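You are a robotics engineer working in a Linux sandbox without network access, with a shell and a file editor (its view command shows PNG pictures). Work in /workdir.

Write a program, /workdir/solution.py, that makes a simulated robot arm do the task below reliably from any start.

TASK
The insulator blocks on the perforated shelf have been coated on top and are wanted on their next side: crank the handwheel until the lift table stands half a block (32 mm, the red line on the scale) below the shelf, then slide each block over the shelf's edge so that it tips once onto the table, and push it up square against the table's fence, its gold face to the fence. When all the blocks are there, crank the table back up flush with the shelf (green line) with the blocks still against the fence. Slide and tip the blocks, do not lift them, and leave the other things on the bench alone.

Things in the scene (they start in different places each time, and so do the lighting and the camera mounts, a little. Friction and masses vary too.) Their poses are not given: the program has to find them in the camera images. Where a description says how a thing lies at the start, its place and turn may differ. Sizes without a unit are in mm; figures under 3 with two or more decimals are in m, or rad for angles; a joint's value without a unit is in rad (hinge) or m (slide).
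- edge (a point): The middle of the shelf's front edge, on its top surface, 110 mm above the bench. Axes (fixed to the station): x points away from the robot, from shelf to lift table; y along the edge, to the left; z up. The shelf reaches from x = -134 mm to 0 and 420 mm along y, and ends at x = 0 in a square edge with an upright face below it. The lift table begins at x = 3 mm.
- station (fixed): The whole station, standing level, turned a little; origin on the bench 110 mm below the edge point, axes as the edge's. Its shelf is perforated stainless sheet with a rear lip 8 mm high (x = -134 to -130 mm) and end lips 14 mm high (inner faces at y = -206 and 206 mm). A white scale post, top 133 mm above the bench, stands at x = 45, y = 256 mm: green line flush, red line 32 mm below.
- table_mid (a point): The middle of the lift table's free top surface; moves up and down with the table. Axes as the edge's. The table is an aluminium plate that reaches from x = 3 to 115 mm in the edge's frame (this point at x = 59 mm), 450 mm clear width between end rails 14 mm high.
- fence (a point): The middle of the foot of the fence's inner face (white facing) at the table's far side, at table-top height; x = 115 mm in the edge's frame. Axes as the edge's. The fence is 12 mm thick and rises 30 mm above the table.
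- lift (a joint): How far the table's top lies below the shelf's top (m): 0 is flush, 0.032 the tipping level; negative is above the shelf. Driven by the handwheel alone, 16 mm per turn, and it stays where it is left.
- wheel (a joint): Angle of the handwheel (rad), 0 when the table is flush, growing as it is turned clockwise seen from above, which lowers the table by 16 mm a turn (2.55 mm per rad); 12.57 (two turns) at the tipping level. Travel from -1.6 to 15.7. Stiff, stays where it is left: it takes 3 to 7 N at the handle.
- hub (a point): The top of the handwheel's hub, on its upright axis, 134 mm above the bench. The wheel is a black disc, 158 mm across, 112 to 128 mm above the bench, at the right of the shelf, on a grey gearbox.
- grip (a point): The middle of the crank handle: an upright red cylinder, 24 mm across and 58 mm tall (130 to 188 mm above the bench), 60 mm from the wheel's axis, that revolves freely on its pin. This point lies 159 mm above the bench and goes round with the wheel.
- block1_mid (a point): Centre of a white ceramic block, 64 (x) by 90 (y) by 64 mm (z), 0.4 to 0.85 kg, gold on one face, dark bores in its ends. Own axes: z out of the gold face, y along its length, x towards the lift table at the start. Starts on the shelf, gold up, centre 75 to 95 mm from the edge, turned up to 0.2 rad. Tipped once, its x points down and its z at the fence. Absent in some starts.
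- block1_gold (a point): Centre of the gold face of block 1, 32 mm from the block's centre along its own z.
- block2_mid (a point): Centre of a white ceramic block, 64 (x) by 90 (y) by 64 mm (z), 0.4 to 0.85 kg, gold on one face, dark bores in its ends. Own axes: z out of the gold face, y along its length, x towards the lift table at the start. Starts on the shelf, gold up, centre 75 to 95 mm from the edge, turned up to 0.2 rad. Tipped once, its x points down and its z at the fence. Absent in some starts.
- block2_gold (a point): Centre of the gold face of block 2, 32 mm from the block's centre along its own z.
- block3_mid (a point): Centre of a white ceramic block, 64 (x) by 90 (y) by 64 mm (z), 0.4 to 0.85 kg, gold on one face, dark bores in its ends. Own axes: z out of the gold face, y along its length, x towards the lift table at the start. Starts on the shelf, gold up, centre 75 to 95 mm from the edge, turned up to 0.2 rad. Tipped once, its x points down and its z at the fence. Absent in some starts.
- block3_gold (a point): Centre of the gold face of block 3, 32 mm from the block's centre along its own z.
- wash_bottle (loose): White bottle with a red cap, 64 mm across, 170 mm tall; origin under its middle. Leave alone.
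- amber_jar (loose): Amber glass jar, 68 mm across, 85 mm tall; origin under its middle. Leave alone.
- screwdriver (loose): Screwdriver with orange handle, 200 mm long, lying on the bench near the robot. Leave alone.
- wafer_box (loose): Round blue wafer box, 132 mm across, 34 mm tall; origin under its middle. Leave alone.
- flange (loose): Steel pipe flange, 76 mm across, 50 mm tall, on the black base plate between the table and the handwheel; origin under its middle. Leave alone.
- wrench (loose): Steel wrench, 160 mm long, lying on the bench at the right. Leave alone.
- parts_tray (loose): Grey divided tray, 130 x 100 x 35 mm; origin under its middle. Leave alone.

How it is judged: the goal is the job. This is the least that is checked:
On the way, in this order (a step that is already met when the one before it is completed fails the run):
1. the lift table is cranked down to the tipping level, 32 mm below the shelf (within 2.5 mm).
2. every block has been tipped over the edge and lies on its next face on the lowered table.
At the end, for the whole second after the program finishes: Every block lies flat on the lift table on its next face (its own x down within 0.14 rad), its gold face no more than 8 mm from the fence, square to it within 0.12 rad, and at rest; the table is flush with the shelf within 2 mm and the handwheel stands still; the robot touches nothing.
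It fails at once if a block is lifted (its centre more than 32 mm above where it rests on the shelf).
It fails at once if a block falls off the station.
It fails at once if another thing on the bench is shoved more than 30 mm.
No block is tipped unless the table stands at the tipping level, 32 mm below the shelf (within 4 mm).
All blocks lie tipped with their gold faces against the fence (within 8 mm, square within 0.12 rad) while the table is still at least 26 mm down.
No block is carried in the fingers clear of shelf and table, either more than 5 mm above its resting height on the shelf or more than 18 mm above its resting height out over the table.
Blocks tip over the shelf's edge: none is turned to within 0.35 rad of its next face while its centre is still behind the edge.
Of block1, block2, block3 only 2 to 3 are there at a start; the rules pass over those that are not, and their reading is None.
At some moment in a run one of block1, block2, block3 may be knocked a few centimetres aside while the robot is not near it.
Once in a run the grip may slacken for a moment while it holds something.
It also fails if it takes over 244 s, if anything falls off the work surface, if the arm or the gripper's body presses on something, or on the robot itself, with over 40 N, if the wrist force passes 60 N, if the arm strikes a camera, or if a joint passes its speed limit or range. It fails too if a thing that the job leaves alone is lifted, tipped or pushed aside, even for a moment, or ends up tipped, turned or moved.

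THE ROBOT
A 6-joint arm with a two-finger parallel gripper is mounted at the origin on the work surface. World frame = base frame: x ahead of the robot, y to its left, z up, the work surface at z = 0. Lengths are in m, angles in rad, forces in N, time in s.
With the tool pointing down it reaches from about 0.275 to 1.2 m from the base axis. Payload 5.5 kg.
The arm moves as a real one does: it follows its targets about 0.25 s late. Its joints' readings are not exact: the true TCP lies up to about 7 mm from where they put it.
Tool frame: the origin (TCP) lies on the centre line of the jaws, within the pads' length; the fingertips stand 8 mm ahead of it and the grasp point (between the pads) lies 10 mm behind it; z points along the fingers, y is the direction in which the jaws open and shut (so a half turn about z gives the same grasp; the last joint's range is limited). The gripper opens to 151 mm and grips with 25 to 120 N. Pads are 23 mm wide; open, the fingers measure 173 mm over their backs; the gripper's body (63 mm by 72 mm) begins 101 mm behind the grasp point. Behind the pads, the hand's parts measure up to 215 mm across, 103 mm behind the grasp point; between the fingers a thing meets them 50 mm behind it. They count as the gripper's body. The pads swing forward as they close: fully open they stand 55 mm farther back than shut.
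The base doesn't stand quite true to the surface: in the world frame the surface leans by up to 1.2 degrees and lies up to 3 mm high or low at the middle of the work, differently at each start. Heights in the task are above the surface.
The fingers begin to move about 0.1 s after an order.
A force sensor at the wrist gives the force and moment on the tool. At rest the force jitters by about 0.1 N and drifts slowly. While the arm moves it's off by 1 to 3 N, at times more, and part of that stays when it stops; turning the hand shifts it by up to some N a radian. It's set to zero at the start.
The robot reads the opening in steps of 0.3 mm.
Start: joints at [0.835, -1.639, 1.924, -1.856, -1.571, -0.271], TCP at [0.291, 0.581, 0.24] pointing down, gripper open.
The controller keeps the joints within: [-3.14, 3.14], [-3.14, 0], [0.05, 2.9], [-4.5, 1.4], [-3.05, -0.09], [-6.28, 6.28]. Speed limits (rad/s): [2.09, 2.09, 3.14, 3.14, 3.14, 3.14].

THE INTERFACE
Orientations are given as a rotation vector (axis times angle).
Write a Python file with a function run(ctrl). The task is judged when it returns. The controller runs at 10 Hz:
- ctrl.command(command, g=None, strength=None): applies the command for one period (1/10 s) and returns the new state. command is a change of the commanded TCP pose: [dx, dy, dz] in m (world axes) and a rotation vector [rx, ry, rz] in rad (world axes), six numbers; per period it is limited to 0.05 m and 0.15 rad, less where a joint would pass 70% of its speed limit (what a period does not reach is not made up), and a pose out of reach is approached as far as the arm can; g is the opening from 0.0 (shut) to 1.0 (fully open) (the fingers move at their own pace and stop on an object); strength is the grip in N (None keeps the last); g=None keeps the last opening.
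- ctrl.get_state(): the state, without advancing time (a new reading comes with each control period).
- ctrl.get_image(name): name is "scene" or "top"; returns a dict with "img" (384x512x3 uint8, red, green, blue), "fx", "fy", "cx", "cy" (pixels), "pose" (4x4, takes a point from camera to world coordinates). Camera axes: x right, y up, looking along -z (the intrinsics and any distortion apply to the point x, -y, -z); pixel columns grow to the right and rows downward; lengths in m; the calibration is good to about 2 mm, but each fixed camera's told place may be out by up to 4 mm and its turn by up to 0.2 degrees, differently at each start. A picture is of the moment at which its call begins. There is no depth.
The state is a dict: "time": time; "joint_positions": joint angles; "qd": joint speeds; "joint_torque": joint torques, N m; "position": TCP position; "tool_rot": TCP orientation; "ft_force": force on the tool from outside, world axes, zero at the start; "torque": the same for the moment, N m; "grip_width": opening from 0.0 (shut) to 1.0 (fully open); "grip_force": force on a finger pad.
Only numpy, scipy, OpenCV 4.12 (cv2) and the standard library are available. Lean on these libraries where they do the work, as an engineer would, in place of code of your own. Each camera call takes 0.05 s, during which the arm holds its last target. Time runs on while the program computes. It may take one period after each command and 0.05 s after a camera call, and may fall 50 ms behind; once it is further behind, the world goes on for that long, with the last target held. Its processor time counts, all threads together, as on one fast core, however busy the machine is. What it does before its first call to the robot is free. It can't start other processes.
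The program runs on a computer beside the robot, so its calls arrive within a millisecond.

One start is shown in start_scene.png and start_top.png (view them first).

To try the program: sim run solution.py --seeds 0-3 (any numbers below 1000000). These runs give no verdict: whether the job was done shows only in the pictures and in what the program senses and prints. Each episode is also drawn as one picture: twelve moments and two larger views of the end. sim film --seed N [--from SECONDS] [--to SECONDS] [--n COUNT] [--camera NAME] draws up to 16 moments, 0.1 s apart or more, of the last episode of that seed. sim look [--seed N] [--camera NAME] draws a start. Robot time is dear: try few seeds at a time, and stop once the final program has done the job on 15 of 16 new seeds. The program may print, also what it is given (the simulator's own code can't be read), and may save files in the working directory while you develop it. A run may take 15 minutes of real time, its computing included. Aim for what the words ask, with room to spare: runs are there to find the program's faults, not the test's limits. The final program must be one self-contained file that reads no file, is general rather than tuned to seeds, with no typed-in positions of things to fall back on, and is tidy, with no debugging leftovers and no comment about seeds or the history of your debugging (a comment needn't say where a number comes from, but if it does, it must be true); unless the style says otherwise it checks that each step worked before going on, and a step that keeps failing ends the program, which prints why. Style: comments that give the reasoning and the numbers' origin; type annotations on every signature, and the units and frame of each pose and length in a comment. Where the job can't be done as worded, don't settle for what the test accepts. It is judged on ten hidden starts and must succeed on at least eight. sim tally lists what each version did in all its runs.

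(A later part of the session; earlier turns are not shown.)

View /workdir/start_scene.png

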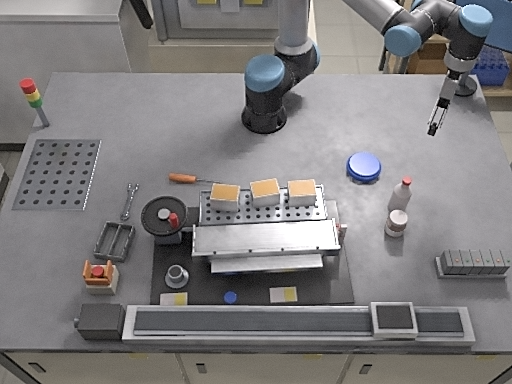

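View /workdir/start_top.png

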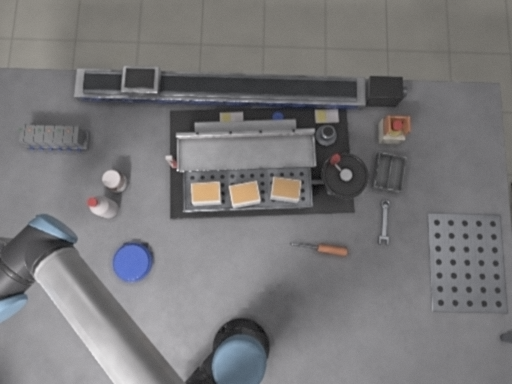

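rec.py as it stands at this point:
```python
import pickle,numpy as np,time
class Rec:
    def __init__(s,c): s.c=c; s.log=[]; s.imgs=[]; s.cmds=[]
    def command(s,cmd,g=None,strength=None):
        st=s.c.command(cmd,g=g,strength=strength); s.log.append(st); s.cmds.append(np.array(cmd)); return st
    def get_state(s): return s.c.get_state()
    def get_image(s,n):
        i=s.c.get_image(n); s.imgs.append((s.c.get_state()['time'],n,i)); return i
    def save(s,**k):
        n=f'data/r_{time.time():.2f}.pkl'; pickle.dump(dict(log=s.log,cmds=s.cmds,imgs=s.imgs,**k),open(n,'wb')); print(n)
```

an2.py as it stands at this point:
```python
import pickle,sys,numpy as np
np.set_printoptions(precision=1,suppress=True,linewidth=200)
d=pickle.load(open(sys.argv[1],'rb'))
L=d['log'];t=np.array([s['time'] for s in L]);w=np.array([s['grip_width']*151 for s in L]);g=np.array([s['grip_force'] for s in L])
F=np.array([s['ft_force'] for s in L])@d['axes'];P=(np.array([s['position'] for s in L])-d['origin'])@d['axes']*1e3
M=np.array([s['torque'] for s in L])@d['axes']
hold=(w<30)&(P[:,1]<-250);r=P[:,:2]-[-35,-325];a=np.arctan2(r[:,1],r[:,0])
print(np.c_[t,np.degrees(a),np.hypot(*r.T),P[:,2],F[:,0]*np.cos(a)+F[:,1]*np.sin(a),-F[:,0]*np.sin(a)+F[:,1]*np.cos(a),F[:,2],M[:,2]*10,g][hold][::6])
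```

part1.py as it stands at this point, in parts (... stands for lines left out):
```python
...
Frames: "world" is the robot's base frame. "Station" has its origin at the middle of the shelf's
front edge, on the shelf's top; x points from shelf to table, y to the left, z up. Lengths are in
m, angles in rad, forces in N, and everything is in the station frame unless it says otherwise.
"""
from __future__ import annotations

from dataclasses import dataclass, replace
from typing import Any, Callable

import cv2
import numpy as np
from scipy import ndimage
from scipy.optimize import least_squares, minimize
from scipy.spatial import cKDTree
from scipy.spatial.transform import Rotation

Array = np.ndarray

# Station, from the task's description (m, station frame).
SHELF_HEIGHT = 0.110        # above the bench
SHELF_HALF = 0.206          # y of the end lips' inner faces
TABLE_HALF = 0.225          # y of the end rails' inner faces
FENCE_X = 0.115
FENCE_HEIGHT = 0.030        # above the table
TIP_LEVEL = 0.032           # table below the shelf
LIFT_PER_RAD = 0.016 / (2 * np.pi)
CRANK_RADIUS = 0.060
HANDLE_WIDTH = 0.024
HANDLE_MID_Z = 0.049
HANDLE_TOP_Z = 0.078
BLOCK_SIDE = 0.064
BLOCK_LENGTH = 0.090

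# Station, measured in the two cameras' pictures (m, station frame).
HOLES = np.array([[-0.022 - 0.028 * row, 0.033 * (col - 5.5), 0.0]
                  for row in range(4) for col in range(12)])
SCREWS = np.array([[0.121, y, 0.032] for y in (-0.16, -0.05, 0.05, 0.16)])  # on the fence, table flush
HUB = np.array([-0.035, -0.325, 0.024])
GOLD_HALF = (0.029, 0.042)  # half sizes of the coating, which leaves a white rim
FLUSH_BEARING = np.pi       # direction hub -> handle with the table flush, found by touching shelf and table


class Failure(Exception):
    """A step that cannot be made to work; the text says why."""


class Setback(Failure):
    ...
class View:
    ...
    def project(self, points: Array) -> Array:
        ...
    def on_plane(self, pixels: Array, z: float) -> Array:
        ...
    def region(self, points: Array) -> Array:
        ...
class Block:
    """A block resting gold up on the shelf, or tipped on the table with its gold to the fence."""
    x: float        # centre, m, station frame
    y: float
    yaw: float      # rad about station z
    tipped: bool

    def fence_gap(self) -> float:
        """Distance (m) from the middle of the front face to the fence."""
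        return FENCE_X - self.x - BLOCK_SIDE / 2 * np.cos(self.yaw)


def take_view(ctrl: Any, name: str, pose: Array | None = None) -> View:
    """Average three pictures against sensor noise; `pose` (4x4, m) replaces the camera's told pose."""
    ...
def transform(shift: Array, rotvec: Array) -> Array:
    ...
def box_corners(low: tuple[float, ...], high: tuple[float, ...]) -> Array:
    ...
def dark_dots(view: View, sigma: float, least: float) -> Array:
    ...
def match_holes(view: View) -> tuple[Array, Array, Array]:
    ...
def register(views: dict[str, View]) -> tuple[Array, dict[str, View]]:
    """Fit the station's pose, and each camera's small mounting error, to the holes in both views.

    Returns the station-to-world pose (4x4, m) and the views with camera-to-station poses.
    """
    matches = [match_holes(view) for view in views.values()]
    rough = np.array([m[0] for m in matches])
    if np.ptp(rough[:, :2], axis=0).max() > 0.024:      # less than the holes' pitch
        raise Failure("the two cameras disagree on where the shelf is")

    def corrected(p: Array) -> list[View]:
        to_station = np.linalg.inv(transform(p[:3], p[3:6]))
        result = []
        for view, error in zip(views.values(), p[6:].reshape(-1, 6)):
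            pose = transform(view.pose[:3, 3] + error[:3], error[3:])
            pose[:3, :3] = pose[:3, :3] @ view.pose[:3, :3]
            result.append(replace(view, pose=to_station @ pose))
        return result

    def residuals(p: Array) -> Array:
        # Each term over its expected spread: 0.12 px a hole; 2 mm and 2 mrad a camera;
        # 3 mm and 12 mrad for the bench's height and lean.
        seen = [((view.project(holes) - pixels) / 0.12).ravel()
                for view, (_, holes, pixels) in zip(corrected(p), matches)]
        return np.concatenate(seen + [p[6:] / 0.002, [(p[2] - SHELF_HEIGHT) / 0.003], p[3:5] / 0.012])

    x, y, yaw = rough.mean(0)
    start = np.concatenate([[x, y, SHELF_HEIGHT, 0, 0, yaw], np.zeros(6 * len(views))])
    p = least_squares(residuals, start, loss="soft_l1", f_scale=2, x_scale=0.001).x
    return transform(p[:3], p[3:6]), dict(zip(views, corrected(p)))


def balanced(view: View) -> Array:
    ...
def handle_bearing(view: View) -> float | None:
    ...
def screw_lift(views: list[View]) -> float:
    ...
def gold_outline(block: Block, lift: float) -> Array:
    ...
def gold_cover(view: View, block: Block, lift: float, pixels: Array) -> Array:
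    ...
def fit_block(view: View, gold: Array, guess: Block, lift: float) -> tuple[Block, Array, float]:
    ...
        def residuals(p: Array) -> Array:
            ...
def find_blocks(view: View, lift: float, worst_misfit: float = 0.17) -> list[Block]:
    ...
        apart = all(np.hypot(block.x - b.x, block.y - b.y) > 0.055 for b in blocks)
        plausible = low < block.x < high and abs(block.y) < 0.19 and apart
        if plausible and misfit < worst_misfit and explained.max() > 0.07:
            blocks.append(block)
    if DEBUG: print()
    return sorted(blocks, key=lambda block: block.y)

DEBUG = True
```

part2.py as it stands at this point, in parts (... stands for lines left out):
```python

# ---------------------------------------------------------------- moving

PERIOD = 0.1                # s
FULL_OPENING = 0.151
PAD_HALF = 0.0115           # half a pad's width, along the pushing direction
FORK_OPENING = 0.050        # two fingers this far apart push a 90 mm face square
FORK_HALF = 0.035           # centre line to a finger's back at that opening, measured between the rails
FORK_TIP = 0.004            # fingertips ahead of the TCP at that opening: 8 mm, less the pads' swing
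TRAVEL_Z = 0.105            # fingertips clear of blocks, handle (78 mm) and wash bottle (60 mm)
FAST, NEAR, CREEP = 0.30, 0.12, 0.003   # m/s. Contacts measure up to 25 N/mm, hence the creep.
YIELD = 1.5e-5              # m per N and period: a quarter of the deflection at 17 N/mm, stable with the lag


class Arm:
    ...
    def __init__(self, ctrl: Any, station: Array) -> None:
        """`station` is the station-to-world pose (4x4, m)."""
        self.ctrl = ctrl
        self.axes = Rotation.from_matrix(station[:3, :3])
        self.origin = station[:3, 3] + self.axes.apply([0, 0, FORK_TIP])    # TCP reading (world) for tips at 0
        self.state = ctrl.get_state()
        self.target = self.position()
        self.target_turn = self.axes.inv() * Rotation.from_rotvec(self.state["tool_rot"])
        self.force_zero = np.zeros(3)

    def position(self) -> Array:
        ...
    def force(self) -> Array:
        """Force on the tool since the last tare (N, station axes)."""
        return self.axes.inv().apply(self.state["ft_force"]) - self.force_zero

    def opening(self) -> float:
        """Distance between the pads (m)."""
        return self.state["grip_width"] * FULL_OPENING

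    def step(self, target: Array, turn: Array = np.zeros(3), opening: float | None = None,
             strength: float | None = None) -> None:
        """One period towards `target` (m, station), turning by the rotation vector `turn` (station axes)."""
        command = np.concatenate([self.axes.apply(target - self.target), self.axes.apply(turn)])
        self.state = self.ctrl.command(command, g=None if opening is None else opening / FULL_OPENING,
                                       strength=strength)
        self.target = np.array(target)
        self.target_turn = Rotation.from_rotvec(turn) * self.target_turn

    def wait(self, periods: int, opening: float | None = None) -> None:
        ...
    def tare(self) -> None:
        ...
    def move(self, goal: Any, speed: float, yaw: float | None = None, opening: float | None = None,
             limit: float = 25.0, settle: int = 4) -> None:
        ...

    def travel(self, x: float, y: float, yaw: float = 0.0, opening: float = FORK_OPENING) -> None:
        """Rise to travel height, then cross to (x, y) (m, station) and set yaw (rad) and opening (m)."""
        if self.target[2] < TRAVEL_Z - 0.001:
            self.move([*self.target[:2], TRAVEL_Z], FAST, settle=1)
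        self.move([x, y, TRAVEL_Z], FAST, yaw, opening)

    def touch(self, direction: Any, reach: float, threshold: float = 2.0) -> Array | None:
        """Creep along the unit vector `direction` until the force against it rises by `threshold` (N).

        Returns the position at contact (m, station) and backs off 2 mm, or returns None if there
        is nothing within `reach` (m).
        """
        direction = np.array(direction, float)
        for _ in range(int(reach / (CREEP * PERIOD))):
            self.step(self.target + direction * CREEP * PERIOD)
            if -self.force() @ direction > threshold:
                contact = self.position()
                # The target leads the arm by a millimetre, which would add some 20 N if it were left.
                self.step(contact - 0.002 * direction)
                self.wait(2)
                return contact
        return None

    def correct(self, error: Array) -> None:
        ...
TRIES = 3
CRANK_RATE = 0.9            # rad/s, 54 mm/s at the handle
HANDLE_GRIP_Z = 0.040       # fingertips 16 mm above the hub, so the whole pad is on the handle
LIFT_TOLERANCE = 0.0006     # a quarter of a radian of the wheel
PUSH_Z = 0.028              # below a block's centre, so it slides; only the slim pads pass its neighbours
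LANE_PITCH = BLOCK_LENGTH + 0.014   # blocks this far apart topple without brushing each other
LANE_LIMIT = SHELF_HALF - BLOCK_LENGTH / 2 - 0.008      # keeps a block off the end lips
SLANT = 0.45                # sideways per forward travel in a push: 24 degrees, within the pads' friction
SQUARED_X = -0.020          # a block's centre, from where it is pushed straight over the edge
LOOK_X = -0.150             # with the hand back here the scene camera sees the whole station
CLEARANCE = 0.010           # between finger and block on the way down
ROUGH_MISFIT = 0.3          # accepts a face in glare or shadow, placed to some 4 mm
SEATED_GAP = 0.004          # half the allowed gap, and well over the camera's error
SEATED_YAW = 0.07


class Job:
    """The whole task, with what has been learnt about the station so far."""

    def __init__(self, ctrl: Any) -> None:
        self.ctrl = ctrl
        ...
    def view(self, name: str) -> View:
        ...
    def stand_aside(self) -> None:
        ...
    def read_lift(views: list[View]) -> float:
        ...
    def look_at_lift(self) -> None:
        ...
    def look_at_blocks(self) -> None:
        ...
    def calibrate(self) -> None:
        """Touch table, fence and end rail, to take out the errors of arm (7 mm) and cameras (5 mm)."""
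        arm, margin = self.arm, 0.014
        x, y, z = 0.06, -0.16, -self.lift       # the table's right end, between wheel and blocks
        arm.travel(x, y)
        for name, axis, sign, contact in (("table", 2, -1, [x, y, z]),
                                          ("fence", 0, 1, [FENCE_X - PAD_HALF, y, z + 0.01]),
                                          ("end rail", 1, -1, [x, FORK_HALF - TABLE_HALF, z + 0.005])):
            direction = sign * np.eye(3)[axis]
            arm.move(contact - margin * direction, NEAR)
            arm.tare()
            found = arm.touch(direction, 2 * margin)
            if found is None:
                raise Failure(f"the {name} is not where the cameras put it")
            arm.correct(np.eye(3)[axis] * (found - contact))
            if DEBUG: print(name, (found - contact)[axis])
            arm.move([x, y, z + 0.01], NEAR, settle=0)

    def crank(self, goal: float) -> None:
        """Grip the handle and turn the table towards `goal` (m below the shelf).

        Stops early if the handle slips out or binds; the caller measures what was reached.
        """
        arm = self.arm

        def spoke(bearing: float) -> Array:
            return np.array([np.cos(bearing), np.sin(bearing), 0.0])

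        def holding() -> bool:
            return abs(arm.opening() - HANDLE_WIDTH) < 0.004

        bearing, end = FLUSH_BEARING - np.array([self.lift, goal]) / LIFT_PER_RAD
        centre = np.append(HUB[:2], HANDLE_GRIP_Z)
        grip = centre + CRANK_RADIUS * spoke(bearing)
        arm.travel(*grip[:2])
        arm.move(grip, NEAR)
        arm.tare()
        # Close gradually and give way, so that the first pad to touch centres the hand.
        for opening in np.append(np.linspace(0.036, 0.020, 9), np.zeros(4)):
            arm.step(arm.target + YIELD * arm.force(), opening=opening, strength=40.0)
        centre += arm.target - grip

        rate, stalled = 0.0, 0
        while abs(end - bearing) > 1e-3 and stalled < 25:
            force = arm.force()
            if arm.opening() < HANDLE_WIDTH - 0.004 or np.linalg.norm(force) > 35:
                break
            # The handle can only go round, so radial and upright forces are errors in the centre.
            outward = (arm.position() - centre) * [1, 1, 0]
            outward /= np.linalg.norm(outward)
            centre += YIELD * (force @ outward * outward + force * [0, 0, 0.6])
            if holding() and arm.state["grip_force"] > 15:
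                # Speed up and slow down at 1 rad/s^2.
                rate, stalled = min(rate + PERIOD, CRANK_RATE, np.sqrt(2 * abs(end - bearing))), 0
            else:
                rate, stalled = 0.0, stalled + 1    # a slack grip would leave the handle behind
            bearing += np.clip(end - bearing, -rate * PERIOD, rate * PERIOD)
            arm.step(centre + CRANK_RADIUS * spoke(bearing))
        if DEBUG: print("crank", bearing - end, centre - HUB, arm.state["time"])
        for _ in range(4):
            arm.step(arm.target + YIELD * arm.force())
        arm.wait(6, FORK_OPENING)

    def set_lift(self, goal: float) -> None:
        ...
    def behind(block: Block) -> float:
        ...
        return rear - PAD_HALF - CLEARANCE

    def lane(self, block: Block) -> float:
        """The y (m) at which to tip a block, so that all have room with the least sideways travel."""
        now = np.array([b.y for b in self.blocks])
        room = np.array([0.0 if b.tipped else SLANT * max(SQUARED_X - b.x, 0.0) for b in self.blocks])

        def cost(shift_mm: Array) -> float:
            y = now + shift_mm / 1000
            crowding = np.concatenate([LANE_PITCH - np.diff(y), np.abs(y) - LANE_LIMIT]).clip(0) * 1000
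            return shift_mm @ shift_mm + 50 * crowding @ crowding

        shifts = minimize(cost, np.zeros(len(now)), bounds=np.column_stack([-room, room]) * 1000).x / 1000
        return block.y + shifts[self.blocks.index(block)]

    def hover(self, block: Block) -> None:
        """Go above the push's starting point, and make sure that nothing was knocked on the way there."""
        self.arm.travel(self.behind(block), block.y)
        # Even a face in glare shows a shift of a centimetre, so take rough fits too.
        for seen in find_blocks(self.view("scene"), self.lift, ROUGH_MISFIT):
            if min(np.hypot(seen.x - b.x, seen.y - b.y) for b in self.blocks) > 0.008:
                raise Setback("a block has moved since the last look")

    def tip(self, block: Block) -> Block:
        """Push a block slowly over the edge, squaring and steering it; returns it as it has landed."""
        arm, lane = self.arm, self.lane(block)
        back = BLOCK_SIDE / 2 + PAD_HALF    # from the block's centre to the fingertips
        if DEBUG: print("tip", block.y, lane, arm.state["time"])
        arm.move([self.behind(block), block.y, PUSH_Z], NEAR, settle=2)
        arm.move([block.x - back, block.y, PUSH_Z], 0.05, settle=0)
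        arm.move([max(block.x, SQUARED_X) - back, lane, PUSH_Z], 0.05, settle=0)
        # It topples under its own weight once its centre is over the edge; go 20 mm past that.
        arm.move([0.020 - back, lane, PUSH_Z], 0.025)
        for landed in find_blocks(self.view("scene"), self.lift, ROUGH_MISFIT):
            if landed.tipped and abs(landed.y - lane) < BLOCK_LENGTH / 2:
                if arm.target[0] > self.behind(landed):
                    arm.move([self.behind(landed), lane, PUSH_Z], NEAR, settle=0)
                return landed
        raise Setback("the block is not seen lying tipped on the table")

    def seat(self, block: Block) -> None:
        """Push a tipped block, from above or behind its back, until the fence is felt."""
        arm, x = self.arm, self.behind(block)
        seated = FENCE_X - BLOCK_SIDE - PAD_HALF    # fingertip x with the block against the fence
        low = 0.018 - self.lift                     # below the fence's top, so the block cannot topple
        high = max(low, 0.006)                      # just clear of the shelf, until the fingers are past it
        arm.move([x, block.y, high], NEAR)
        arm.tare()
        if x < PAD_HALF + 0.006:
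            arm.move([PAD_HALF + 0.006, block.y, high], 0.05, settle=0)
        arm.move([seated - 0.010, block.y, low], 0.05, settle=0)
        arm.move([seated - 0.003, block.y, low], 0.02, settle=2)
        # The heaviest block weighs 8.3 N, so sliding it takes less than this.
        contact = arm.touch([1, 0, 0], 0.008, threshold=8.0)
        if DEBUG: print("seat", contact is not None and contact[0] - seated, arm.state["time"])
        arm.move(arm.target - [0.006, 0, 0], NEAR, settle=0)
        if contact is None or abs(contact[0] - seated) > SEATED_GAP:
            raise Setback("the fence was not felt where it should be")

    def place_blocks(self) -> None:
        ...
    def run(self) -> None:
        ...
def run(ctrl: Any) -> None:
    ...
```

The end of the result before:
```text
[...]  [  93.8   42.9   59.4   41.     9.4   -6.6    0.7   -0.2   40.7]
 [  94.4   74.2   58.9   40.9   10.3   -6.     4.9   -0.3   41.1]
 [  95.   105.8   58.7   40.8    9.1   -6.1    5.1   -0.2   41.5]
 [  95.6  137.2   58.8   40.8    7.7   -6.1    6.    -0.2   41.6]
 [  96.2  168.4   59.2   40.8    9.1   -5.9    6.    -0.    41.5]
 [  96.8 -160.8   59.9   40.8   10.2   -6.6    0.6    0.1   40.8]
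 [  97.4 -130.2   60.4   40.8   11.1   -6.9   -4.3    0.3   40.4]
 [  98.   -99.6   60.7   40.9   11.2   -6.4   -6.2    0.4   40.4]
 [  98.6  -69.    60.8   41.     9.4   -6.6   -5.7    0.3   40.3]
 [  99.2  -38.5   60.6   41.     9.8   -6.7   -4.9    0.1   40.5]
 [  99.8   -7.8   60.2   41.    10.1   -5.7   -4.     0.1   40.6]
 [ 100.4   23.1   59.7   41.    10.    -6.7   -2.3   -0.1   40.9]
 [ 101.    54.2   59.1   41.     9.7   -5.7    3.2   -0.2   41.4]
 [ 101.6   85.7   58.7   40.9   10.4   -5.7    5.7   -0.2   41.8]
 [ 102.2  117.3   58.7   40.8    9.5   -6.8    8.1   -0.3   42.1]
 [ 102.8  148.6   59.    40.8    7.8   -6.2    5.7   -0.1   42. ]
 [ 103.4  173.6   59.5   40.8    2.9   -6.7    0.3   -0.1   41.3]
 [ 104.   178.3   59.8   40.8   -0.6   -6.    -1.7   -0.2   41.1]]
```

```bash
cd /workdir; python3 - <<'E'
import re
s=open('part1.py').read()+open('part2.py').read()
s=re.sub(r'^ *if DEBUG.*\n','',s,flags=re.M).replace("\nDEBUG = True\n","\n")
def rep(a,b):
    global s
    assert s.count(a)==1,(a,s.count(a)); s=s.replace(a,b)
rep("from typing import Any, Callable","from typing import Any")
rep("import numpy as np\n","import numpy as np\nfrom numpy.typing import ArrayLike\n")
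rep("HANDLE_TOP_Z = 0.078\n","")
rep("# Station, from the task's description (m, station frame).","# Station and blocks, from the task's description (m, station frame).")
rep("FENCE_X = 0.115\n","FENCE_X = 0.115             # the fence's inner face\n")
rep("LIFT_PER_RAD = 0.016 / (2 * np.pi)\n","LIFT_PER_RAD = 0.016 / (2 * np.pi)      # clockwise lowers the table\n")
rep("# Station, measured in the two cameras' pictures (m, station frame).","# The station's own build, measured in the two cameras' pictures (m, station frame).")
rep("FLUSH_BEARING = np.pi       # direction hub -> handle with the table flush, found by touching shelf and table\n",
"# Direction from hub to handle (rad from station x) when the table is flush; found by comparing\n# the handle's direction with the step felt between shelf and table.\nFLUSH_BEARING = np.pi\n")
rep("> 0.024:      # less than the holes' pitch","> 0.027:      # as much as a whole row of holes")
rep("turn: Array = np.zeros(3)","turn: ArrayLike = (0, 0, 0)")
rep("goal: Any","goal: ArrayLike"); rep("direction: Any","direction: ArrayLike")
rep("FORK_TIP = 0.004            # fingertips ahead of the TCP at that opening: 8 mm, less the pads' swing","FORK_TIP = 0.008            # fingertips ahead of the TCP")
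rep("FULL_OPENING = 0.151\n","FULL_OPENING = 0.151        # between the pads\n")
rep("self.target = self.position()\n","self.target = self.position()       # commanded fingertip position, m, station frame\n")
rep("        rate, stalled = 0.0, 0\n","        radius, rate, stalled = CRANK_RADIUS, 0.0, 0\n")
rep('''            # The handle can only go round, so radial and upright forces are errors in the centre.
''','''            # The handle can only go round, so radial and upright forces are errors of the commanded
            # circle: of its centre, and of its radius, which the arm's lag shrinks by a millimetre.
''')
rep('''            centre += YIELD * (force @ outward * outward + force * [0, 0, 0.6])
''','''            radius += 0.7 * YIELD * force @ outward
            centre += 0.5 * YIELD * (force @ outward * outward + force * [0, 0, 1])
''')
rep("arm.step(centre + CRANK_RADIUS * spoke(bearing))","arm.step(centre + radius * spoke(bearing))")
rep("        for _ in range(4):\n            arm.step(arm.target + YIELD","        for _ in range(4):      # unload the handle before letting go\n            arm.step(arm.target + YIELD")
rep('''        def spoke(bearing: float) -> Array:
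            return np.array([np.cos(bearing), np.sin(bearing), 0.0])

        def holding() -> bool:
            return abs(arm.opening() - HANDLE_WIDTH) < 0.004
''','''        def spoke(bearing: float) -> Array:
            """Level unit vector (station axes) at `bearing` (rad from station x)."""
            return np.array([np.cos(bearing), np.sin(bearing), 0.0])
''')
rep('''            if arm.opening() < HANDLE_WIDTH - 0.004 or np.linalg.norm(force) > 35:
''','''            # The pads squeeze the handle by 2 mm; 35 N is five times what turning it takes.
            if arm.opening() < HANDLE_WIDTH - 0.005 or np.linalg.norm(force) > 35:
''')
rep('''if holding() and arm.state["grip_force"] > 15:''','''if arm.opening() < HANDLE_WIDTH + 0.004 and arm.state["grip_force"] > 15:''')
rep("SEATED_GAP = 0.004          # half the allowed gap, and well over the camera's error\nSEATED_YAW = 0.07\n",
"# Blocks felt to be against the fence are seen up to 2.5 mm and 0.035 rad off; twice that is loose.\nSEATED_GAP = 0.005\nSEATED_YAW = 0.07\n")
rep("abs(contact[0] - seated) > SEATED_GAP:","abs(contact[0] - seated) > 0.003:     # contact repeats to a millimetre")
rep('''    def fence_gap(self) -> float:
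''','''    def back_y(self) -> float:
        """The y (m, station frame) of the middle of the face that is pushed."""
        return self.y - BLOCK_SIDE / 2 * np.sin(self.yaw)

    def fence_gap(self) -> float:
''')
rep("self.arm.travel(self.behind(block), block.y)","self.arm.travel(self.behind(block), block.back_y())")
rep("arm.move([self.behind(block), block.y, PUSH_Z], NEAR, settle=2)","arm.move([self.behind(block), block.back_y(), PUSH_Z], NEAR, settle=2)")
rep("arm.move([block.x - back, block.y, PUSH_Z]","arm.move([block.x - back, block.back_y(), PUSH_Z]")
rep('''        return block.y + shifts[self.blocks.index(block)]
''','''        lane = block.y + shifts[self.blocks.index(block)]
        if any(b.tipped and abs(b.y - lane) < BLOCK_LENGTH for b in self.blocks):
            raise Failure("the blocks on the table leave no room in front of the next one")
        return lane
''')
rep('''        def cost(shift_mm: Array) -> float:
''','''        def cost(shift_mm: Array) -> float:
            """Sideways travel, plus a much dearer price for crowding (both in mm, squared)."""
''')
rep('''        arm, margin = self.arm, 0.014
''','''        arm, margin = self.arm, 0.014           # both errors together, and 2 mm to spare
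''')
rep("x, y, z = 0.06, -0.16, -self.lift       # the table's right end, between wheel and blocks",
    "x, y, z = FENCE_X / 2, 0.065 - TABLE_HALF, -self.lift   # the table's right end, near wheel and blocks")
rep("    def corrected(p: Array) -> list[View]:\n","    def corrected(p: Array) -> list[View]:\n        \"\"\"`p` holds shift (m) and rotation vector (rad), world frame, of the station, then of each camera.\"\"\"\n")
rep("arm.travel(x, y)\n        for name","arm.travel(x, y)\n        for name")
s=re.sub(r'\n{3,}(?=# -----)','\n\n\n',s)
open('solution.py','w').write(s)
E
cat solution.py; awk 'length>120' solution.py
cat > hook.py <<'E'
import sys; sys.path.insert(0,'/workdir')
import solution as S, numpy as np
from rec import Rec
# Fault injection: interrupt the first crank part-way, and pull a seated block off the fence once the table is up.
def run(c):
    c=Rec(c); j=S.Job(c); a=j.arm
    j.calibrate()
    op=a.opening; t0=a.state['time']
    a.opening=lambda: 0.0 if t0+9<a.state['time']<t0+9.5 else op()
    cr=j.crank
    def crank(g): cr(g); print('crank ended',a.state['time'],j.lift)
    j.crank=crank
    j.set_lift(S.TIP_LEVEL); print('lift',j.lift)
    j.place_blocks(); j.set_lift(0); print('lift',j.lift); j.look_at_blocks()
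    b=j.blocks[0]
    a.travel(.135,b.y+.015,opening=0.); a.move([.135,b.y+.015,.045],.1); a.move([.1,b.y+.015,.045],.03); a.move([.11,b.y+.015,.045],.05)
    a.travel(S.LOOK_X,b.y); j.look_at_blocks(); print(j.blocks)
    j.place_blocks(); print(j.blocks,a.state['time'])
    c.save(poses=j.camera_poses,axes=a.axes.as_matrix(),origin=a.origin)
E
sim run hook.py --seeds 3-3; python3 an2.py $(ls -t data/r_* | head -1) | tail -26
```

```text
"""Tip the insulator blocks from the shelf onto the lift table and set them against its fence.

Frames: "world" is the robot's base frame. "Station" has its origin at the middle of the shelf's
front edge, on the shelf's top; x points from shelf to table, y to the left, z up. Lengths are in
m, angles in rad, forces in N, and everything is in the station frame unless it says otherwise.
"""
from __future__ import annotations

from dataclasses import dataclass, replace
from typing import Any

import cv2
import numpy as np
from numpy.typing import ArrayLike
from scipy import ndimage
from scipy.optimize import least_squares, minimize
from scipy.spatial import cKDTree
from scipy.spatial.transform import Rotation

Array = np.ndarray

# Station and blocks, from the task's description (m, station frame).
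SHELF_HEIGHT = 0.110        # above the bench
SHELF_HALF = 0.206          # y of the end lips' inner faces
TABLE_HALF = 0.225          # y of the end rails' inner faces
FENCE_X = 0.115             # the fence's inner face
FENCE_HEIGHT = 0.030        # above the table
TIP_LEVEL = 0.032           # table below the shelf
LIFT_PER_RAD = 0.016 / (2 * np.pi)      # clockwise lowers the table
CRANK_RADIUS = 0.060
HANDLE_WIDTH = 0.024
HANDLE_MID_Z = 0.049
BLOCK_SIDE = 0.064
BLOCK_LENGTH = 0.090

# The station's own build, measured in the two cameras' pictures (m, station frame).
HOLES = np.array([[-0.022 - 0.028 * row, 0.033 * (col - 5.5), 0.0]
                  for row in range(4) for col in range(12)])
SCREWS = np.array([[0.121, y, 0.032] for y in (-0.16, -0.05, 0.05, 0.16)])  # on the fence, table flush
HUB = np.array([-0.035, -0.325, 0.024])
GOLD_HALF = (0.029, 0.042)  # half sizes of the coating, which leaves a white rim
# Direction from hub to handle (rad from station x) when the table is flush; found by comparing
# the handle's direction with the step felt between shelf and table.
FLUSH_BEARING = np.pi


class Failure(Exception):
    """A step that cannot be made to work; the text says why."""


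class Setback(Failure):
    """A step that went wrong, but may work after a fresh look."""


# ---------------------------------------------------------------- seeing

@dataclass(frozen=True)
class View:
    """A picture with its pinhole camera."""
    img: Array      # float RGB
    focal: Array    # px
    centre: Array   # px
    pose: Array     # 4x4, camera to world (to station once registered), m

    def project(self, points: Array) -> Array:
        """Pixels (column, row) of points given in the pose's frame (m)."""
        q = (points - self.pose[:3, 3]) @ self.pose[:3, :3]
        return self.centre + self.focal * q[..., :2] * [-1, 1] / q[..., 2:]

    def on_plane(self, pixels: Array, z: float) -> Array:
        """Points (m, pose's frame) where the pixels' rays meet the level plane at height z (m)."""
        xy = (pixels - self.centre) / self.focal * [1, -1]
        rays = np.concatenate([xy, -np.ones_like(xy[..., :1])], -1) @ self.pose[:3, :3].T
        return self.pose[:3, 3] + rays * (z - self.pose[2, 3]) / rays[..., 2:]

    def region(self, points: Array) -> Array:
        """Mask of the pixels inside the outline of these points (m, pose's frame)."""
        mask = np.zeros(self.img.shape[:2], np.uint8)
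        cv2.fillConvexPoly(mask, cv2.convexHull(np.round(self.project(points)).astype(np.int32)), 1)
        return mask > 0


@dataclass(frozen=True)
class Block:
    """A block resting gold up on the shelf, or tipped on the table with its gold to the fence."""
    x: float        # centre, m, station frame
    y: float
    yaw: float      # rad about station z
    tipped: bool

    def back_y(self) -> float:
        """The y (m, station frame) of the middle of the face that is pushed."""
        return self.y - BLOCK_SIDE / 2 * np.sin(self.yaw)

    def fence_gap(self) -> float:
        """Distance (m) from the middle of the front face to the fence."""
        return FENCE_X - self.x - BLOCK_SIDE / 2 * np.cos(self.yaw)


def take_view(ctrl: Any, name: str, pose: Array | None = None) -> View:
    """Average three pictures against sensor noise; `pose` (4x4, m) replaces the camera's told pose."""
    shots = [ctrl.get_image(name) for _ in range(3)]
    first = shots[0]
    return View(np.mean([s["img"] for s in shots], 0, dtype=np.float32),
                np.array([first["fx"], first["fy"]]), np.array([first["cx"], first["cy"]]),
                np.array(first["pose"]) if pose is None else pose)


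def transform(shift: Array, rotvec: Array) -> Array:
    """4x4 pose from a position (m) and a rotation vector (rad)."""
    pose = np.eye(4)
    pose[:3, :3], pose[:3, 3] = Rotation.from_rotvec(rotvec).as_matrix(), shift
    return pose


def box_corners(low: tuple[float, ...], high: tuple[float, ...]) -> Array:
    """The eight corners of an axis-aligned box (m)."""
    return np.stack(np.meshgrid(*zip(low, high)), -1).reshape(-1, 3)


def dark_dots(view: View, sigma: float, least: float) -> Array:
    """Sub-pixel centres (column, row) of dark round spots of scale `sigma` (px).

    The Hessian's smaller eigenvalue answers to spots but not to edges; taking it of the log
    image makes the threshold `least` independent of the lighting.
    """
    grey = np.log(view.img.mean(2) + 10)
    xx, yy, xy = (ndimage.gaussian_filter(grey, sigma, order=o) for o in ((0, 2), (2, 0), (1, 1)))
    spot = ((xx + yy) / 2 - np.hypot((xx - yy) / 2, xy)) * sigma ** 2
    peaks = (spot == ndimage.maximum_filter(spot, 5)) & (spot > least)
    v, u = np.array(np.nonzero(peaks[1:-1, 1:-1])) + 1
    lap = xx + yy
    # Vertex of the parabola through three neighbours, along each image axis.
    du, dv = ((a - b) / (2 * (a + b - 2 * lap[v, u]))
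              for a, b in ((lap[v, u - 1], lap[v, u + 1]), (lap[v - 1, u], lap[v + 1, u])))
    return np.column_stack([u + du, v + dv])


def match_holes(view: View) -> tuple[Array, Array, Array]:
    """Find the shelf's hole grid in an unregistered view.

    Returns the rough station pose (x, y in m and yaw, world frame), the holes that were found
    (m, station frame) and their pixels.
    """
    pixels = dark_dots(view, 1.4, 0.10)
    dots = view.on_plane(pixels, SHELF_HEIGHT)[:, :2]
    tree = cKDTree(dots)
    # Blocks never hide the front row. Counting it double keeps the match from slipping by a row.
    weights = np.where(HOLES[:, 0] == HOLES[0, 0], 2.0, 1.0)
    best_score, best = 0.0, None
    for yaw in np.arange(-0.35, 0.35, 0.015):
        grid = Rotation.from_euler("z", yaw).apply(HOLES)[:, :2]
        origins = np.concatenate([dots - grid[anchor] for anchor in (1, 5, 10)])
        miss = tree.query(origins[:, None] + grid, distance_upper_bound=0.006)[0]
        scores = np.clip(1 - (miss / 0.006) ** 2, 0, 1) @ weights
        if scores.max() > best_score:
            best_score, best = scores.max(), (origins[scores.argmax()], yaw, grid)
    if best_score < 22:     # little less than a complete front row on its own
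        raise Failure("the shelf's holes cannot be made out")
    origin, yaw, grid = best
    miss, index = tree.query(origin + grid)
    found = miss < 0.005
    return np.append(origin, yaw), HOLES[found], pixels[index[found]]


def register(views: dict[str, View]) -> tuple[Array, dict[str, View]]:
    """Fit the station's pose, and each camera's small mounting error, to the holes in both views.

    Returns the station-to-world pose (4x4, m) and the views with camera-to-station poses.
    """
    matches = [match_holes(view) for view in views.values()]
    rough = np.array([m[0] for m in matches])
    if np.ptp(rough[:, :2], axis=0).max() > 0.027:      # as much as a whole row of holes
        raise Failure("the two cameras disagree on where the shelf is")

    def corrected(p: Array) -> list[View]:
        """`p` holds shift (m) and rotation vector (rad), world frame, of the station, then of each camera."""
        to_station = np.linalg.inv(transform(p[:3], p[3:6]))
        result = []
        for view, error in zip(views.values(), p[6:].reshape(-1, 6)):
            pose = transform(view.pose[:3, 3] + error[:3], error[3:])
            pose[:3, :3] = pose[:3, :3] @ view.pose[:3, :3]
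            result.append(replace(view, pose=to_station @ pose))
        return result

    def residuals(p: Array) -> Array:
        # Each term over its expected spread: 0.12 px a hole; 2 mm and 2 mrad a camera;
        # 3 mm and 12 mrad for the bench's height and lean.
        seen = [((view.project(holes) - pixels) / 0.12).ravel()
                for view, (_, holes, pixels) in zip(corrected(p), matches)]
        return np.concatenate(seen + [p[6:] / 0.002, [(p[2] - SHELF_HEIGHT) / 0.003], p[3:5] / 0.012])

    x, y, yaw = rough.mean(0)
    start = np.concatenate([[x, y, SHELF_HEIGHT, 0, 0, yaw], np.zeros(6 * len(views))])
    p = least_squares(residuals, start, loss="soft_l1", f_scale=2, x_scale=0.001).x
    return transform(p[:3], p[3:6]), dict(zip(views, corrected(p)))


def balanced(view: View) -> Array:
    """The picture with the light's tint taken out, using the (mostly grey) station as reference."""
    pixels = view.img[view.region(box_corners((-0.13, -0.2, 0), (0.11, 0.2, 0)))]
    pixels = pixels[pixels.max(1) < 250]
    return view.img / np.median((pixels + 1) / (pixels + 1).mean(1, keepdims=True), 0)


def handle_bearing(view: View) -> float | None:
    """Direction (rad from station x) from the hub to the red handle, or None if it is not seen."""
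    r, g, b = np.moveaxis(balanced(view), 2, 0)
    # Red has as little green as blue; the last term drops the screwdriver's orange.
    red = np.clip(((r - g - 2 * np.abs(g - b)) / (r + 10) - 0.12) / 0.15, 0, 1)
    v, u = np.nonzero(red)
    spokes = (view.on_plane(np.column_stack([u, v]), HANDLE_MID_Z) - HUB)[:, :2]
    near = np.abs(np.linalg.norm(spokes, axis=1) - CRANK_RADIUS) < 0.035
    spokes, weights = spokes[near], red[v, u][near]
    if weights.sum() < 15:
        return None
    # Keep the densest patch only, then take its centroid.
    together = np.linalg.norm(spokes[:, None] - spokes, axis=2) < 0.035
    patch = together[(together @ weights).argmax()]
    spoke = np.average(spokes[patch], axis=0, weights=weights[patch])
    if abs(np.linalg.norm(spoke) - CRANK_RADIUS) > 0.012:
        return None
    return float(np.arctan2(spoke[1], spoke[0]))


def screw_lift(views: list[View]) -> float:
    """The table's depth below the shelf (m), to a millimetre or two, from the fence's screws."""
    lifts = np.arange(-0.005, 0.041, 0.00025)
    scores = np.zeros_like(lifts)
    for view in views:
        expected = view.project(SCREWS - lifts[:, None, None] * [0, 0, 1])
        miss = cKDTree(dark_dots(view, 1.1, 0.05)).query(expected)[0]
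        scores += np.clip(1 - miss ** 2, 0, 1).sum(1)
    if scores.max() < 1.5:
        raise Failure("the fence's screws cannot be made out")
    return float(lifts[scores.argmax()])


def gold_outline(block: Block, lift: float) -> Array:
    """Corners (m, station frame) of the gold coating, with the table `lift` (m) below the shelf."""
    a, b = (np.array([[1, 1], [-1, 1], [-1, -1], [1, -1]]) * GOLD_HALF).T
    out = np.full(4, BLOCK_SIDE / 2)
    local = np.column_stack([out, b, -a] if block.tipped else [a, b, out])
    height = BLOCK_SIDE / 2 - (lift if block.tipped else 0)
    return Rotation.from_euler("z", block.yaw).apply(local) + [block.x, block.y, height]


def gold_cover(view: View, block: Block, lift: float, pixels: Array) -> Array:
    """How much of each pixel (0 to 1) the block's gold face fills, as the camera blurs it."""
    corners = view.project(gold_outline(block, lift))
    starts, ends = corners, np.roll(corners, -1, 0)
    if block.tipped:    # the fence's top edge hides the lower part
        fence = view.project(np.array([[FENCE_X, y, FENCE_HEIGHT - lift] for y in (-0.2, 0.2)]))
        starts, ends = np.vstack([starts, fence[0]]), np.vstack([ends, fence[1]])
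    inward = (ends - starts)[:, ::-1] * [1, -1]
    inward /= np.linalg.norm(inward, axis=1, keepdims=True)
    depth = pixels @ inward.T - (starts * inward).sum(1)
    return np.prod(0.5 + 0.5 * np.tanh(depth / 1.4), axis=1)    # colour is blurred over ~1.4 px


def fit_block(view: View, gold: Array, guess: Block, lift: float) -> tuple[Block, Array, float]:
    """Fit a block to the gold map, with the table `lift` (m) below the shelf.

    Returns the block, the part of the map it explains, and the misfit as a share of its contrast.
    """
    block = guess
    for _ in range(2):      # the second pass centres the window on the first one's result
        window = cv2.dilate(view.region(gold_outline(block, lift)).astype(np.uint8), np.ones((9, 9))) > 0
        pixels, values = np.argwhere(window)[:, ::-1].astype(float), gold[window]
        level = max(np.percentile(values, 85), 0.02)

        def residuals(p: Array) -> Array:
            cover = gold_cover(view, Block(*p[:3], guess.tipped), lift, pixels)
            return p[3] * cover + p[4] - values / level

        # Bounded to 40 mm and 0.7 rad a pass, so that a fit to stray colour cannot leave the picture.
        start, room = np.array([block.x, block.y, block.yaw, 1, 0]), np.array([0.04, 0.04, 0.7, 0.9, 0.5])
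        fit = least_squares(residuals, start, bounds=(start - room, start + room), loss="soft_l1", f_scale=0.2,
                            x_scale=[0.003, 0.003, 0.1, 0.3, 0.1], max_nfev=15, xtol=1e-3, ftol=1e-3)
        block = Block(*fit.x[:3], guess.tipped)
    explained = np.zeros_like(gold)
    explained[window] = level * fit.x[3] * gold_cover(view, block, lift, pixels)
    return block, explained, float(np.sqrt(np.mean(fit.fun ** 2)) / fit.x[3])


def find_blocks(view: View, lift: float, worst_misfit: float = 0.17) -> list[Block]:
    """The blocks whose gold face fits one of the two resting poses, ordered from right to left.

    `lift` is the table's depth (m). A clean face has a misfit near 0.08, one in strong glare 0.2.
    """
    r, g, b = np.moveaxis(balanced(view), 2, 0)
    # Gold's green lies a little over half way from its blue to its red; orange and red have less.
    gold = np.clip(np.minimum(r - b, 5 * (g - b) - 1.5 * (r - b)) / ((r + g + b) / 3 + 10), 0, None)
    unclaimed = view.region(box_corners((-0.135, -0.22, 0.02), (0.115, 0.22, BLOCK_SIDE))).astype(np.uint8)
    found = []
    for _ in range(6):      # three blocks, and as many tries to spare for stray colour
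        # White ceramic reads up to 0.04; a backlit gold strip over the fence is 4 px of about 0.15.
        _, peak, _, pixel = cv2.minMaxLoc(cv2.GaussianBlur((gold - 0.04).clip(0) * unclaimed, (0, 0), 5))
        if peak < 0.004:
            break
        cv2.circle(unclaimed, pixel, 9, 0, -1)
        guesses = []
        x, y, _ = view.on_plane(np.array(pixel, float), BLOCK_SIDE)
        if x < 0.01:
            guesses.append(Block(x, y, 0.0, False))
        x, y, _ = view.on_plane(np.array(pixel, float), 0.04 - lift)
        if 0.05 < x < view.pose[0, 3]:      # only a camera beyond the fence sees a tipped face
< truncated lines 308-467 >
...tation)
        self.home = self.arm.position()     # where the arm hides nothing from either camera, m
        self.lift = self.read_lift(list(views.values()))    # table below the shelf, m
        self.blocks = max((find_blocks(view, self.lift) for view in views.values()), key=len)
        self.count = len(self.blocks)
        if self.count not in (2, 3):
            raise Failure(f"{self.count} blocks seen on the shelf, where there should be 2 or 3")

    def view(self, name: str) -> View:
        """A fresh picture, with its camera placed in the station frame."""
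        return take_view(self.ctrl, name, self.camera_poses[name])

    def stand_aside(self) -> None:
        """Swing the arm back to where it started, out of the top camera's way."""
        self.arm.travel(*self.home[:2])

    @staticmethod
    def read_lift(views: list[View]) -> float:
        """Table depth (m): the handle's bearing gives it finely, the fence's screws tell which turn."""
        bearing = next((b for b in map(handle_bearing, views) if b is not None), None)
        if bearing is None:
            raise Failure("the crank handle cannot be made out")
        rough, pitch = screw_lift(views), 2 * np.pi * LIFT_PER_RAD
        lift = (FLUSH_BEARING - bearing) * LIFT_PER_RAD
        lift += pitch * round((rough - lift) / pitch)
        if abs(lift - rough) > 0.005:
            raise Failure("the handle and the fence disagree on the table's height")
        return lift

    def look_at_lift(self) -> None:
        """Measure the table's depth, moving the arm out of the way if one camera is not enough."""
        self.arm.travel(LOOK_X, self.arm.target[1])
        try:
            self.lift = self.read_lift([self.view("scene")])
        except Failure:
            self.stand_aside()
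            self.lift = self.read_lift([self.view("top"), self.view("scene")])

    def look_at_blocks(self) -> None:
        """Locate every block, with the top camera's help if glare or the arm hides one."""
        self.blocks = find_blocks(self.view("scene"), self.lift)
        if len(self.blocks) != self.count:
            self.stand_aside()
            tipped = [b for b in find_blocks(self.view("scene"), self.lift, ROUGH_MISFIT) if b.tipped]
            self.blocks = sorted(tipped + find_blocks(self.view("top"), self.lift), key=lambda b: b.y)
        if len(self.blocks) != self.count:
            raise Failure(f"only {len(self.blocks)} of {self.count} blocks lie flat on shelf or table")

    def calibrate(self) -> None:
        """Touch table, fence and end rail, to take out the errors of arm (7 mm) and cameras (5 mm)."""
        arm, margin = self.arm, 0.014           # both errors together, and 2 mm to spare
        x, y, z = FENCE_X / 2, 0.065 - TABLE_HALF, -self.lift   # the table's right end, near wheel and blocks
        arm.travel(x, y)
        for name, axis, sign, contact in (("table", 2, -1, [x, y, z]),
                                          ("fence", 0, 1, [FENCE_X - PAD_HALF, y, z + 0.01]),
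                                          ("end rail", 1, -1, [x, FORK_HALF - TABLE_HALF, z + 0.005])):
            direction = sign * np.eye(3)[axis]
            arm.move(contact - margin * direction, NEAR)
            arm.tare()
            found = arm.touch(direction, 2 * margin)
            if found is None:
                raise Failure(f"the {name} is not where the cameras put it")
            arm.correct(np.eye(3)[axis] * (found - contact))
            arm.move([x, y, z + 0.01], NEAR, settle=0)

    def crank(self, goal: float) -> None:
        """Grip the handle and turn the table towards `goal` (m below the shelf).

        Stops early if the handle slips out or binds; the caller measures what was reached.
        """
        arm = self.arm

        def spoke(bearing: float) -> Array:
            """Level unit vector (station axes) at `bearing` (rad from station x)."""
            return np.array([np.cos(bearing), np.sin(bearing), 0.0])

        bearing, end = FLUSH_BEARING - np.array([self.lift, goal]) / LIFT_PER_RAD
        centre = np.append(HUB[:2], HANDLE_GRIP_Z)
        grip = centre + CRANK_RADIUS * spoke(bearing)
        arm.travel(*grip[:2])
        arm.move(grip, NEAR)
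        arm.tare()
        # Close gradually and give way, so that the first pad to touch centres the hand.
        for opening in np.append(np.linspace(0.036, 0.020, 9), np.zeros(4)):
            arm.step(arm.target + YIELD * arm.force(), opening=opening, strength=40.0)
        centre += arm.target - grip

        radius, rate, stalled = CRANK_RADIUS, 0.0, 0
        while abs(end - bearing) > 1e-3 and stalled < 25:
            force = arm.force()
            # The pads squeeze the handle by 2 mm; 35 N is five times what turning it takes.
            if arm.opening() < HANDLE_WIDTH - 0.005 or np.linalg.norm(force) > 35:
                break
            # The handle can only go round, so radial and upright forces are errors of the commanded
            # circle: of its centre, and of its radius, which the arm's lag shrinks by a millimetre.
            outward = (arm.position() - centre) * [1, 1, 0]
            outward /= np.linalg.norm(outward)
            radius += 0.7 * YIELD * force @ outward
            centre += 0.5 * YIELD * (force @ outward * outward + force * [0, 0, 1])
            if arm.opening() < HANDLE_WIDTH + 0.004 and arm.state["grip_force"] > 15:
                # Speed up and slow down at 1 rad/s^2.
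                rate, stalled = min(rate + PERIOD, CRANK_RATE, np.sqrt(2 * abs(end - bearing))), 0
            else:
                rate, stalled = 0.0, stalled + 1    # a slack grip would leave the handle behind
            bearing += np.clip(end - bearing, -rate * PERIOD, rate * PERIOD)
            arm.step(centre + radius * spoke(bearing))
        for _ in range(4):      # unload the handle before letting go
            arm.step(arm.target + YIELD * arm.force())
        arm.wait(6, FORK_OPENING)

    def set_lift(self, goal: float) -> None:
        """Crank until the table is seen to stand `goal` (m) below the shelf."""
        for _ in range(TRIES):
            self.crank(goal)
            self.look_at_lift()
            if abs(self.lift - goal) < LIFT_TOLERANCE:
                return
        raise Failure(f"the table stays {self.lift * 1000:.1f} mm down instead of {goal * 1000:.0f} mm")

    @staticmethod
    def behind(block: Block) -> float:
        """Fingertip x (m) at which the fork stands clear behind the block, however it is turned."""
        rear = block.x - BLOCK_SIDE / 2 / np.cos(block.yaw) - FORK_HALF * abs(np.tan(block.yaw))
        return rear - PAD_HALF - CLEARANCE

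    def lane(self, block: Block) -> float:
        """The y (m) at which to tip a block, so that all have room with the least sideways travel."""
        now = np.array([b.y for b in self.blocks])
        room = np.array([0.0 if b.tipped else SLANT * max(SQUARED_X - b.x, 0.0) for b in self.blocks])

        def cost(shift_mm: Array) -> float:
            """Sideways travel, plus a much dearer price for crowding (both in mm, squared)."""
            y = now + shift_mm / 1000
            crowding = np.concatenate([LANE_PITCH - np.diff(y), np.abs(y) - LANE_LIMIT]).clip(0) * 1000
            return shift_mm @ shift_mm + 50 * crowding @ crowding

        shifts = minimize(cost, np.zeros(len(now)), bounds=np.column_stack([-room, room]) * 1000).x / 1000
        lane = block.y + shifts[self.blocks.index(block)]
        if any(b.tipped and abs(b.y - lane) < BLOCK_LENGTH for b in self.blocks):
            raise Failure("the blocks on the table leave no room in front of the next one")
        return lane

    def hover(self, block: Block) -> None:
        """Go above the push's starting point, and make sure that nothing was knocked on the way there."""
        self.arm.travel(self.behind(block), block.back_y())
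        # Even a face in glare shows a shift of a centimetre, so take rough fits too.
        for seen in find_blocks(self.view("scene"), self.lift, ROUGH_MISFIT):
            if min(np.hypot(seen.x - b.x, seen.y - b.y) for b in self.blocks) > 0.008:
                raise Setback("a block has moved since the last look")

    def tip(self, block: Block) -> Block:
        """Push a block slowly over the edge, squaring and steering it; returns it as it has landed."""
        arm, lane = self.arm, self.lane(block)
        back = BLOCK_SIDE / 2 + PAD_HALF    # from the block's centre to the fingertips
        arm.move([self.behind(block), block.back_y(), PUSH_Z], NEAR, settle=2)
        arm.move([block.x - back, block.back_y(), PUSH_Z], 0.05, settle=0)
        arm.move([max(block.x, SQUARED_X) - back, lane, PUSH_Z], 0.05, settle=0)
        # It topples under its own weight once its centre is over the edge; go 20 mm past that.
        arm.move([0.020 - back, lane, PUSH_Z], 0.025)
        for landed in find_blocks(self.view("scene"), self.lift, ROUGH_MISFIT):
            if landed.tipped and abs(landed.y - lane) < BLOCK_LENGTH / 2:
                if arm.target[0] > self.behind(landed):
                    arm.move([self.behind(landed), lane, PUSH_Z], NEAR, settle=0)
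                return landed
        raise Setback("the block is not seen lying tipped on the table")

    def seat(self, block: Block) -> None:
        """Push a tipped block, from above or behind its back, until the fence is felt."""
        arm, x = self.arm, self.behind(block)
        seated = FENCE_X - BLOCK_SIDE - PAD_HALF    # fingertip x with the block against the fence
        low = 0.018 - self.lift                     # below the fence's top, so the block cannot topple
        high = max(low, 0.006)                      # just clear of the shelf, until the fingers are past it
        arm.move([x, block.y, high], NEAR)
        arm.tare()
        if x < PAD_HALF + 0.006:
            arm.move([PAD_HALF + 0.006, block.y, high], 0.05, settle=0)
        arm.move([seated - 0.010, block.y, low], 0.05, settle=0)
        arm.move([seated - 0.003, block.y, low], 0.02, settle=2)
        # The heaviest block weighs 8.3 N, so sliding it takes less than this.
        contact = arm.touch([1, 0, 0], 0.008, threshold=8.0)
        arm.move(arm.target - [0.006, 0, 0], NEAR, settle=0)
        if contact is None or abs(contact[0] - seated) > 0.003:     # contact repeats to a millimetre
            raise Setback("the fence was not felt where it should be")

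    def place_blocks(self) -> None:
        """Work until every block is seen against the fence, looking afresh before each one."""
        trouble = "they do not stay there"
        for _ in range(self.count + 2 * TRIES):
            self.arm.travel(LOOK_X, self.arm.target[1])
            self.look_at_blocks()
            loose = [b for b in self.blocks
                     if b.tipped and (b.fence_gap() > SEATED_GAP or abs(b.yaw) > SEATED_YAW)]
            # The foremost block first: it cannot catch on a neighbour's corner.
            waiting = sorted((b for b in self.blocks if not b.tipped), key=lambda b: -b.x)
            if not loose and not waiting:
                return
            if waiting and abs(self.lift - TIP_LEVEL) > LIFT_TOLERANCE:
                raise Failure("a block is on the shelf while the table is not at the tipping level")
            block = (loose + waiting)[0]
            try:
                self.hover(block)
                self.seat(block if block.tipped else self.tip(block))
            except Setback as why:
                trouble = str(why)
                print(f"Looking again: {why}")
        raise Failure(f"the blocks cannot be set against the fence: {trouble}")

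    def run(self) -> None:
        """Lower the table, place the blocks, raise the table."""
        self.calibrate()
        self.set_lift(TIP_LEVEL)
        self.place_blocks()
        self.set_lift(0.0)
        self.place_blocks()     # in case one was knocked off the fence meanwhile


def run(ctrl: Any) -> None:
    """Do the job, or print why it could not be done."""
    try:
        Job(ctrl).run()
    except Failure as why:
        print(f"Stopped: {why}")
    else:
        print("Done: all blocks stand against the fence and the table is flush.")
seed 3: ran (138.82 s, 1.87 s of it while the program computed)
  peaks (forces smoothed over 0.04 s; joint_speed as a share of its limit): {'wrist_N': 16.86, 'joint_speed': 0.27}
  printed:
    crank ended 38.175 0.004830755723138748
    crank ended 54.225 0.013013572045942903
    lift 0.032089475314960515
    crank ended 114.0083 0.032089475314960515
    lift 0.0001036584928528509
    [Block(x=np.float64(0.055377579131249945), y=np.float64(-0.13502017068852507), yaw=np.float64(0.08902301796748419), tipped=True), Block(x=np.float64(0.0847235493691519), y=np.float64(0.05681029545541792), yaw=np.float64(-0.0018169014100425226), tipped=True)]
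    [Block(x=np.float64(0.0841757352399391), y=np.float64(-0.13566792313882556), yaw=np.float64(0.0010279216664986436), tipped=True), Block(x=np.float64(0.08482982948799482), y=np.float64(0.05669353459424633), yaw=np.float64(0.0008636904694467541), tipped=True)] 137.175
    data/r_1799216257.50.pkl
seed 3 drawn, picture: /workdir/pics/film_22_3.png
1 run
 [  99.1 -170.8   60.    40.7    2.7   -6.7    6.8   -0.1   39.9]
 [  99.7 -143.1   60.4   40.7    5.4   -6.2    2.4    0.1   39.4]
 [ 100.3 -112.7   60.9   40.8    4.7   -6.9   -0.5    0.2   39.7]
 [ 100.9  -82.    61.1   40.9    3.4   -6.1   -1.3    0.2   39.7]
 [ 101.5  -51.3   61.    41.     2.9   -6.2   -1.5    0.2   39.8]
 [ 102.1  -20.4   60.7   41.1    1.9   -6.6   -2.9    0.1   39.8]
 [ 102.7   10.7   60.3   41.1    0.3   -6.3   -2.     0.2   39.8]
 [ 103.3   42.    59.8   41.1   -0.7   -5.8   -2.3    0.    39.8]
 [ 103.9   73.4   59.4   41.    -2.    -6.3   -3.5    0.1   39.9]
 [ 104.5  105.    59.1   40.9   -4.7   -6.2   -2.9   -0.    40. ]
 [ 105.1  136.4   59.2   40.8   -4.3   -7.4    0.8   -0.2   40.1]
 [ 105.7  167.5   59.6   40.7   -1.7   -6.5    4.7   -0.2   40.7]
 [ 106.3 -161.7   60.3   40.6   -0.8   -5.     3.8   -0.1   40.8]
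 [ 106.9 -131.3   60.9   40.6   -0.7   -5.9    3.9   -0.    40.7]
 [ 107.5 -100.9   61.2   40.8    0.1   -6.     2.1    0.    40.5]
 [ 108.1  -70.6   61.1   40.9    1.4   -6.2    0.1    0.2   40.4]
 [ 108.7  -40.2   60.9   41.     3.4   -6.1   -2.5    0.2   40.3]
 [ 109.3   -9.5   60.5   41.1    3.2   -6.7   -3.3    0.1   40.1]
 [ 109.9   21.5   60.    41.1    1.7   -6.3   -2.4    0.1   40.1]
 [ 110.5   52.7   59.5   41.1    1.4   -6.5   -2.    -0.    40.2]
 [ 111.1   84.3   59.1   41.    -0.6   -6.2   -1.5   -0.1   40.2]
 [ 111.7  116.    59.    40.9   -0.7   -6.9    0.9   -0.2   40.3]
 [ 112.3  147.5   59.2   40.8   -1.5   -6.1    2.3   -0.2   40.6]
 [ 112.9  174.1   59.9   40.7   -4.3   -5.2    1.8   -0.2   40.7]
 [ 113.5 -179.6   60.    40.7   -4.1   -6.2    1.7   -0.2   40.7]
 [ 116.8  145.1   70.1  105.2    0.4    1.2   -1.5   -0.     0. ]]
```

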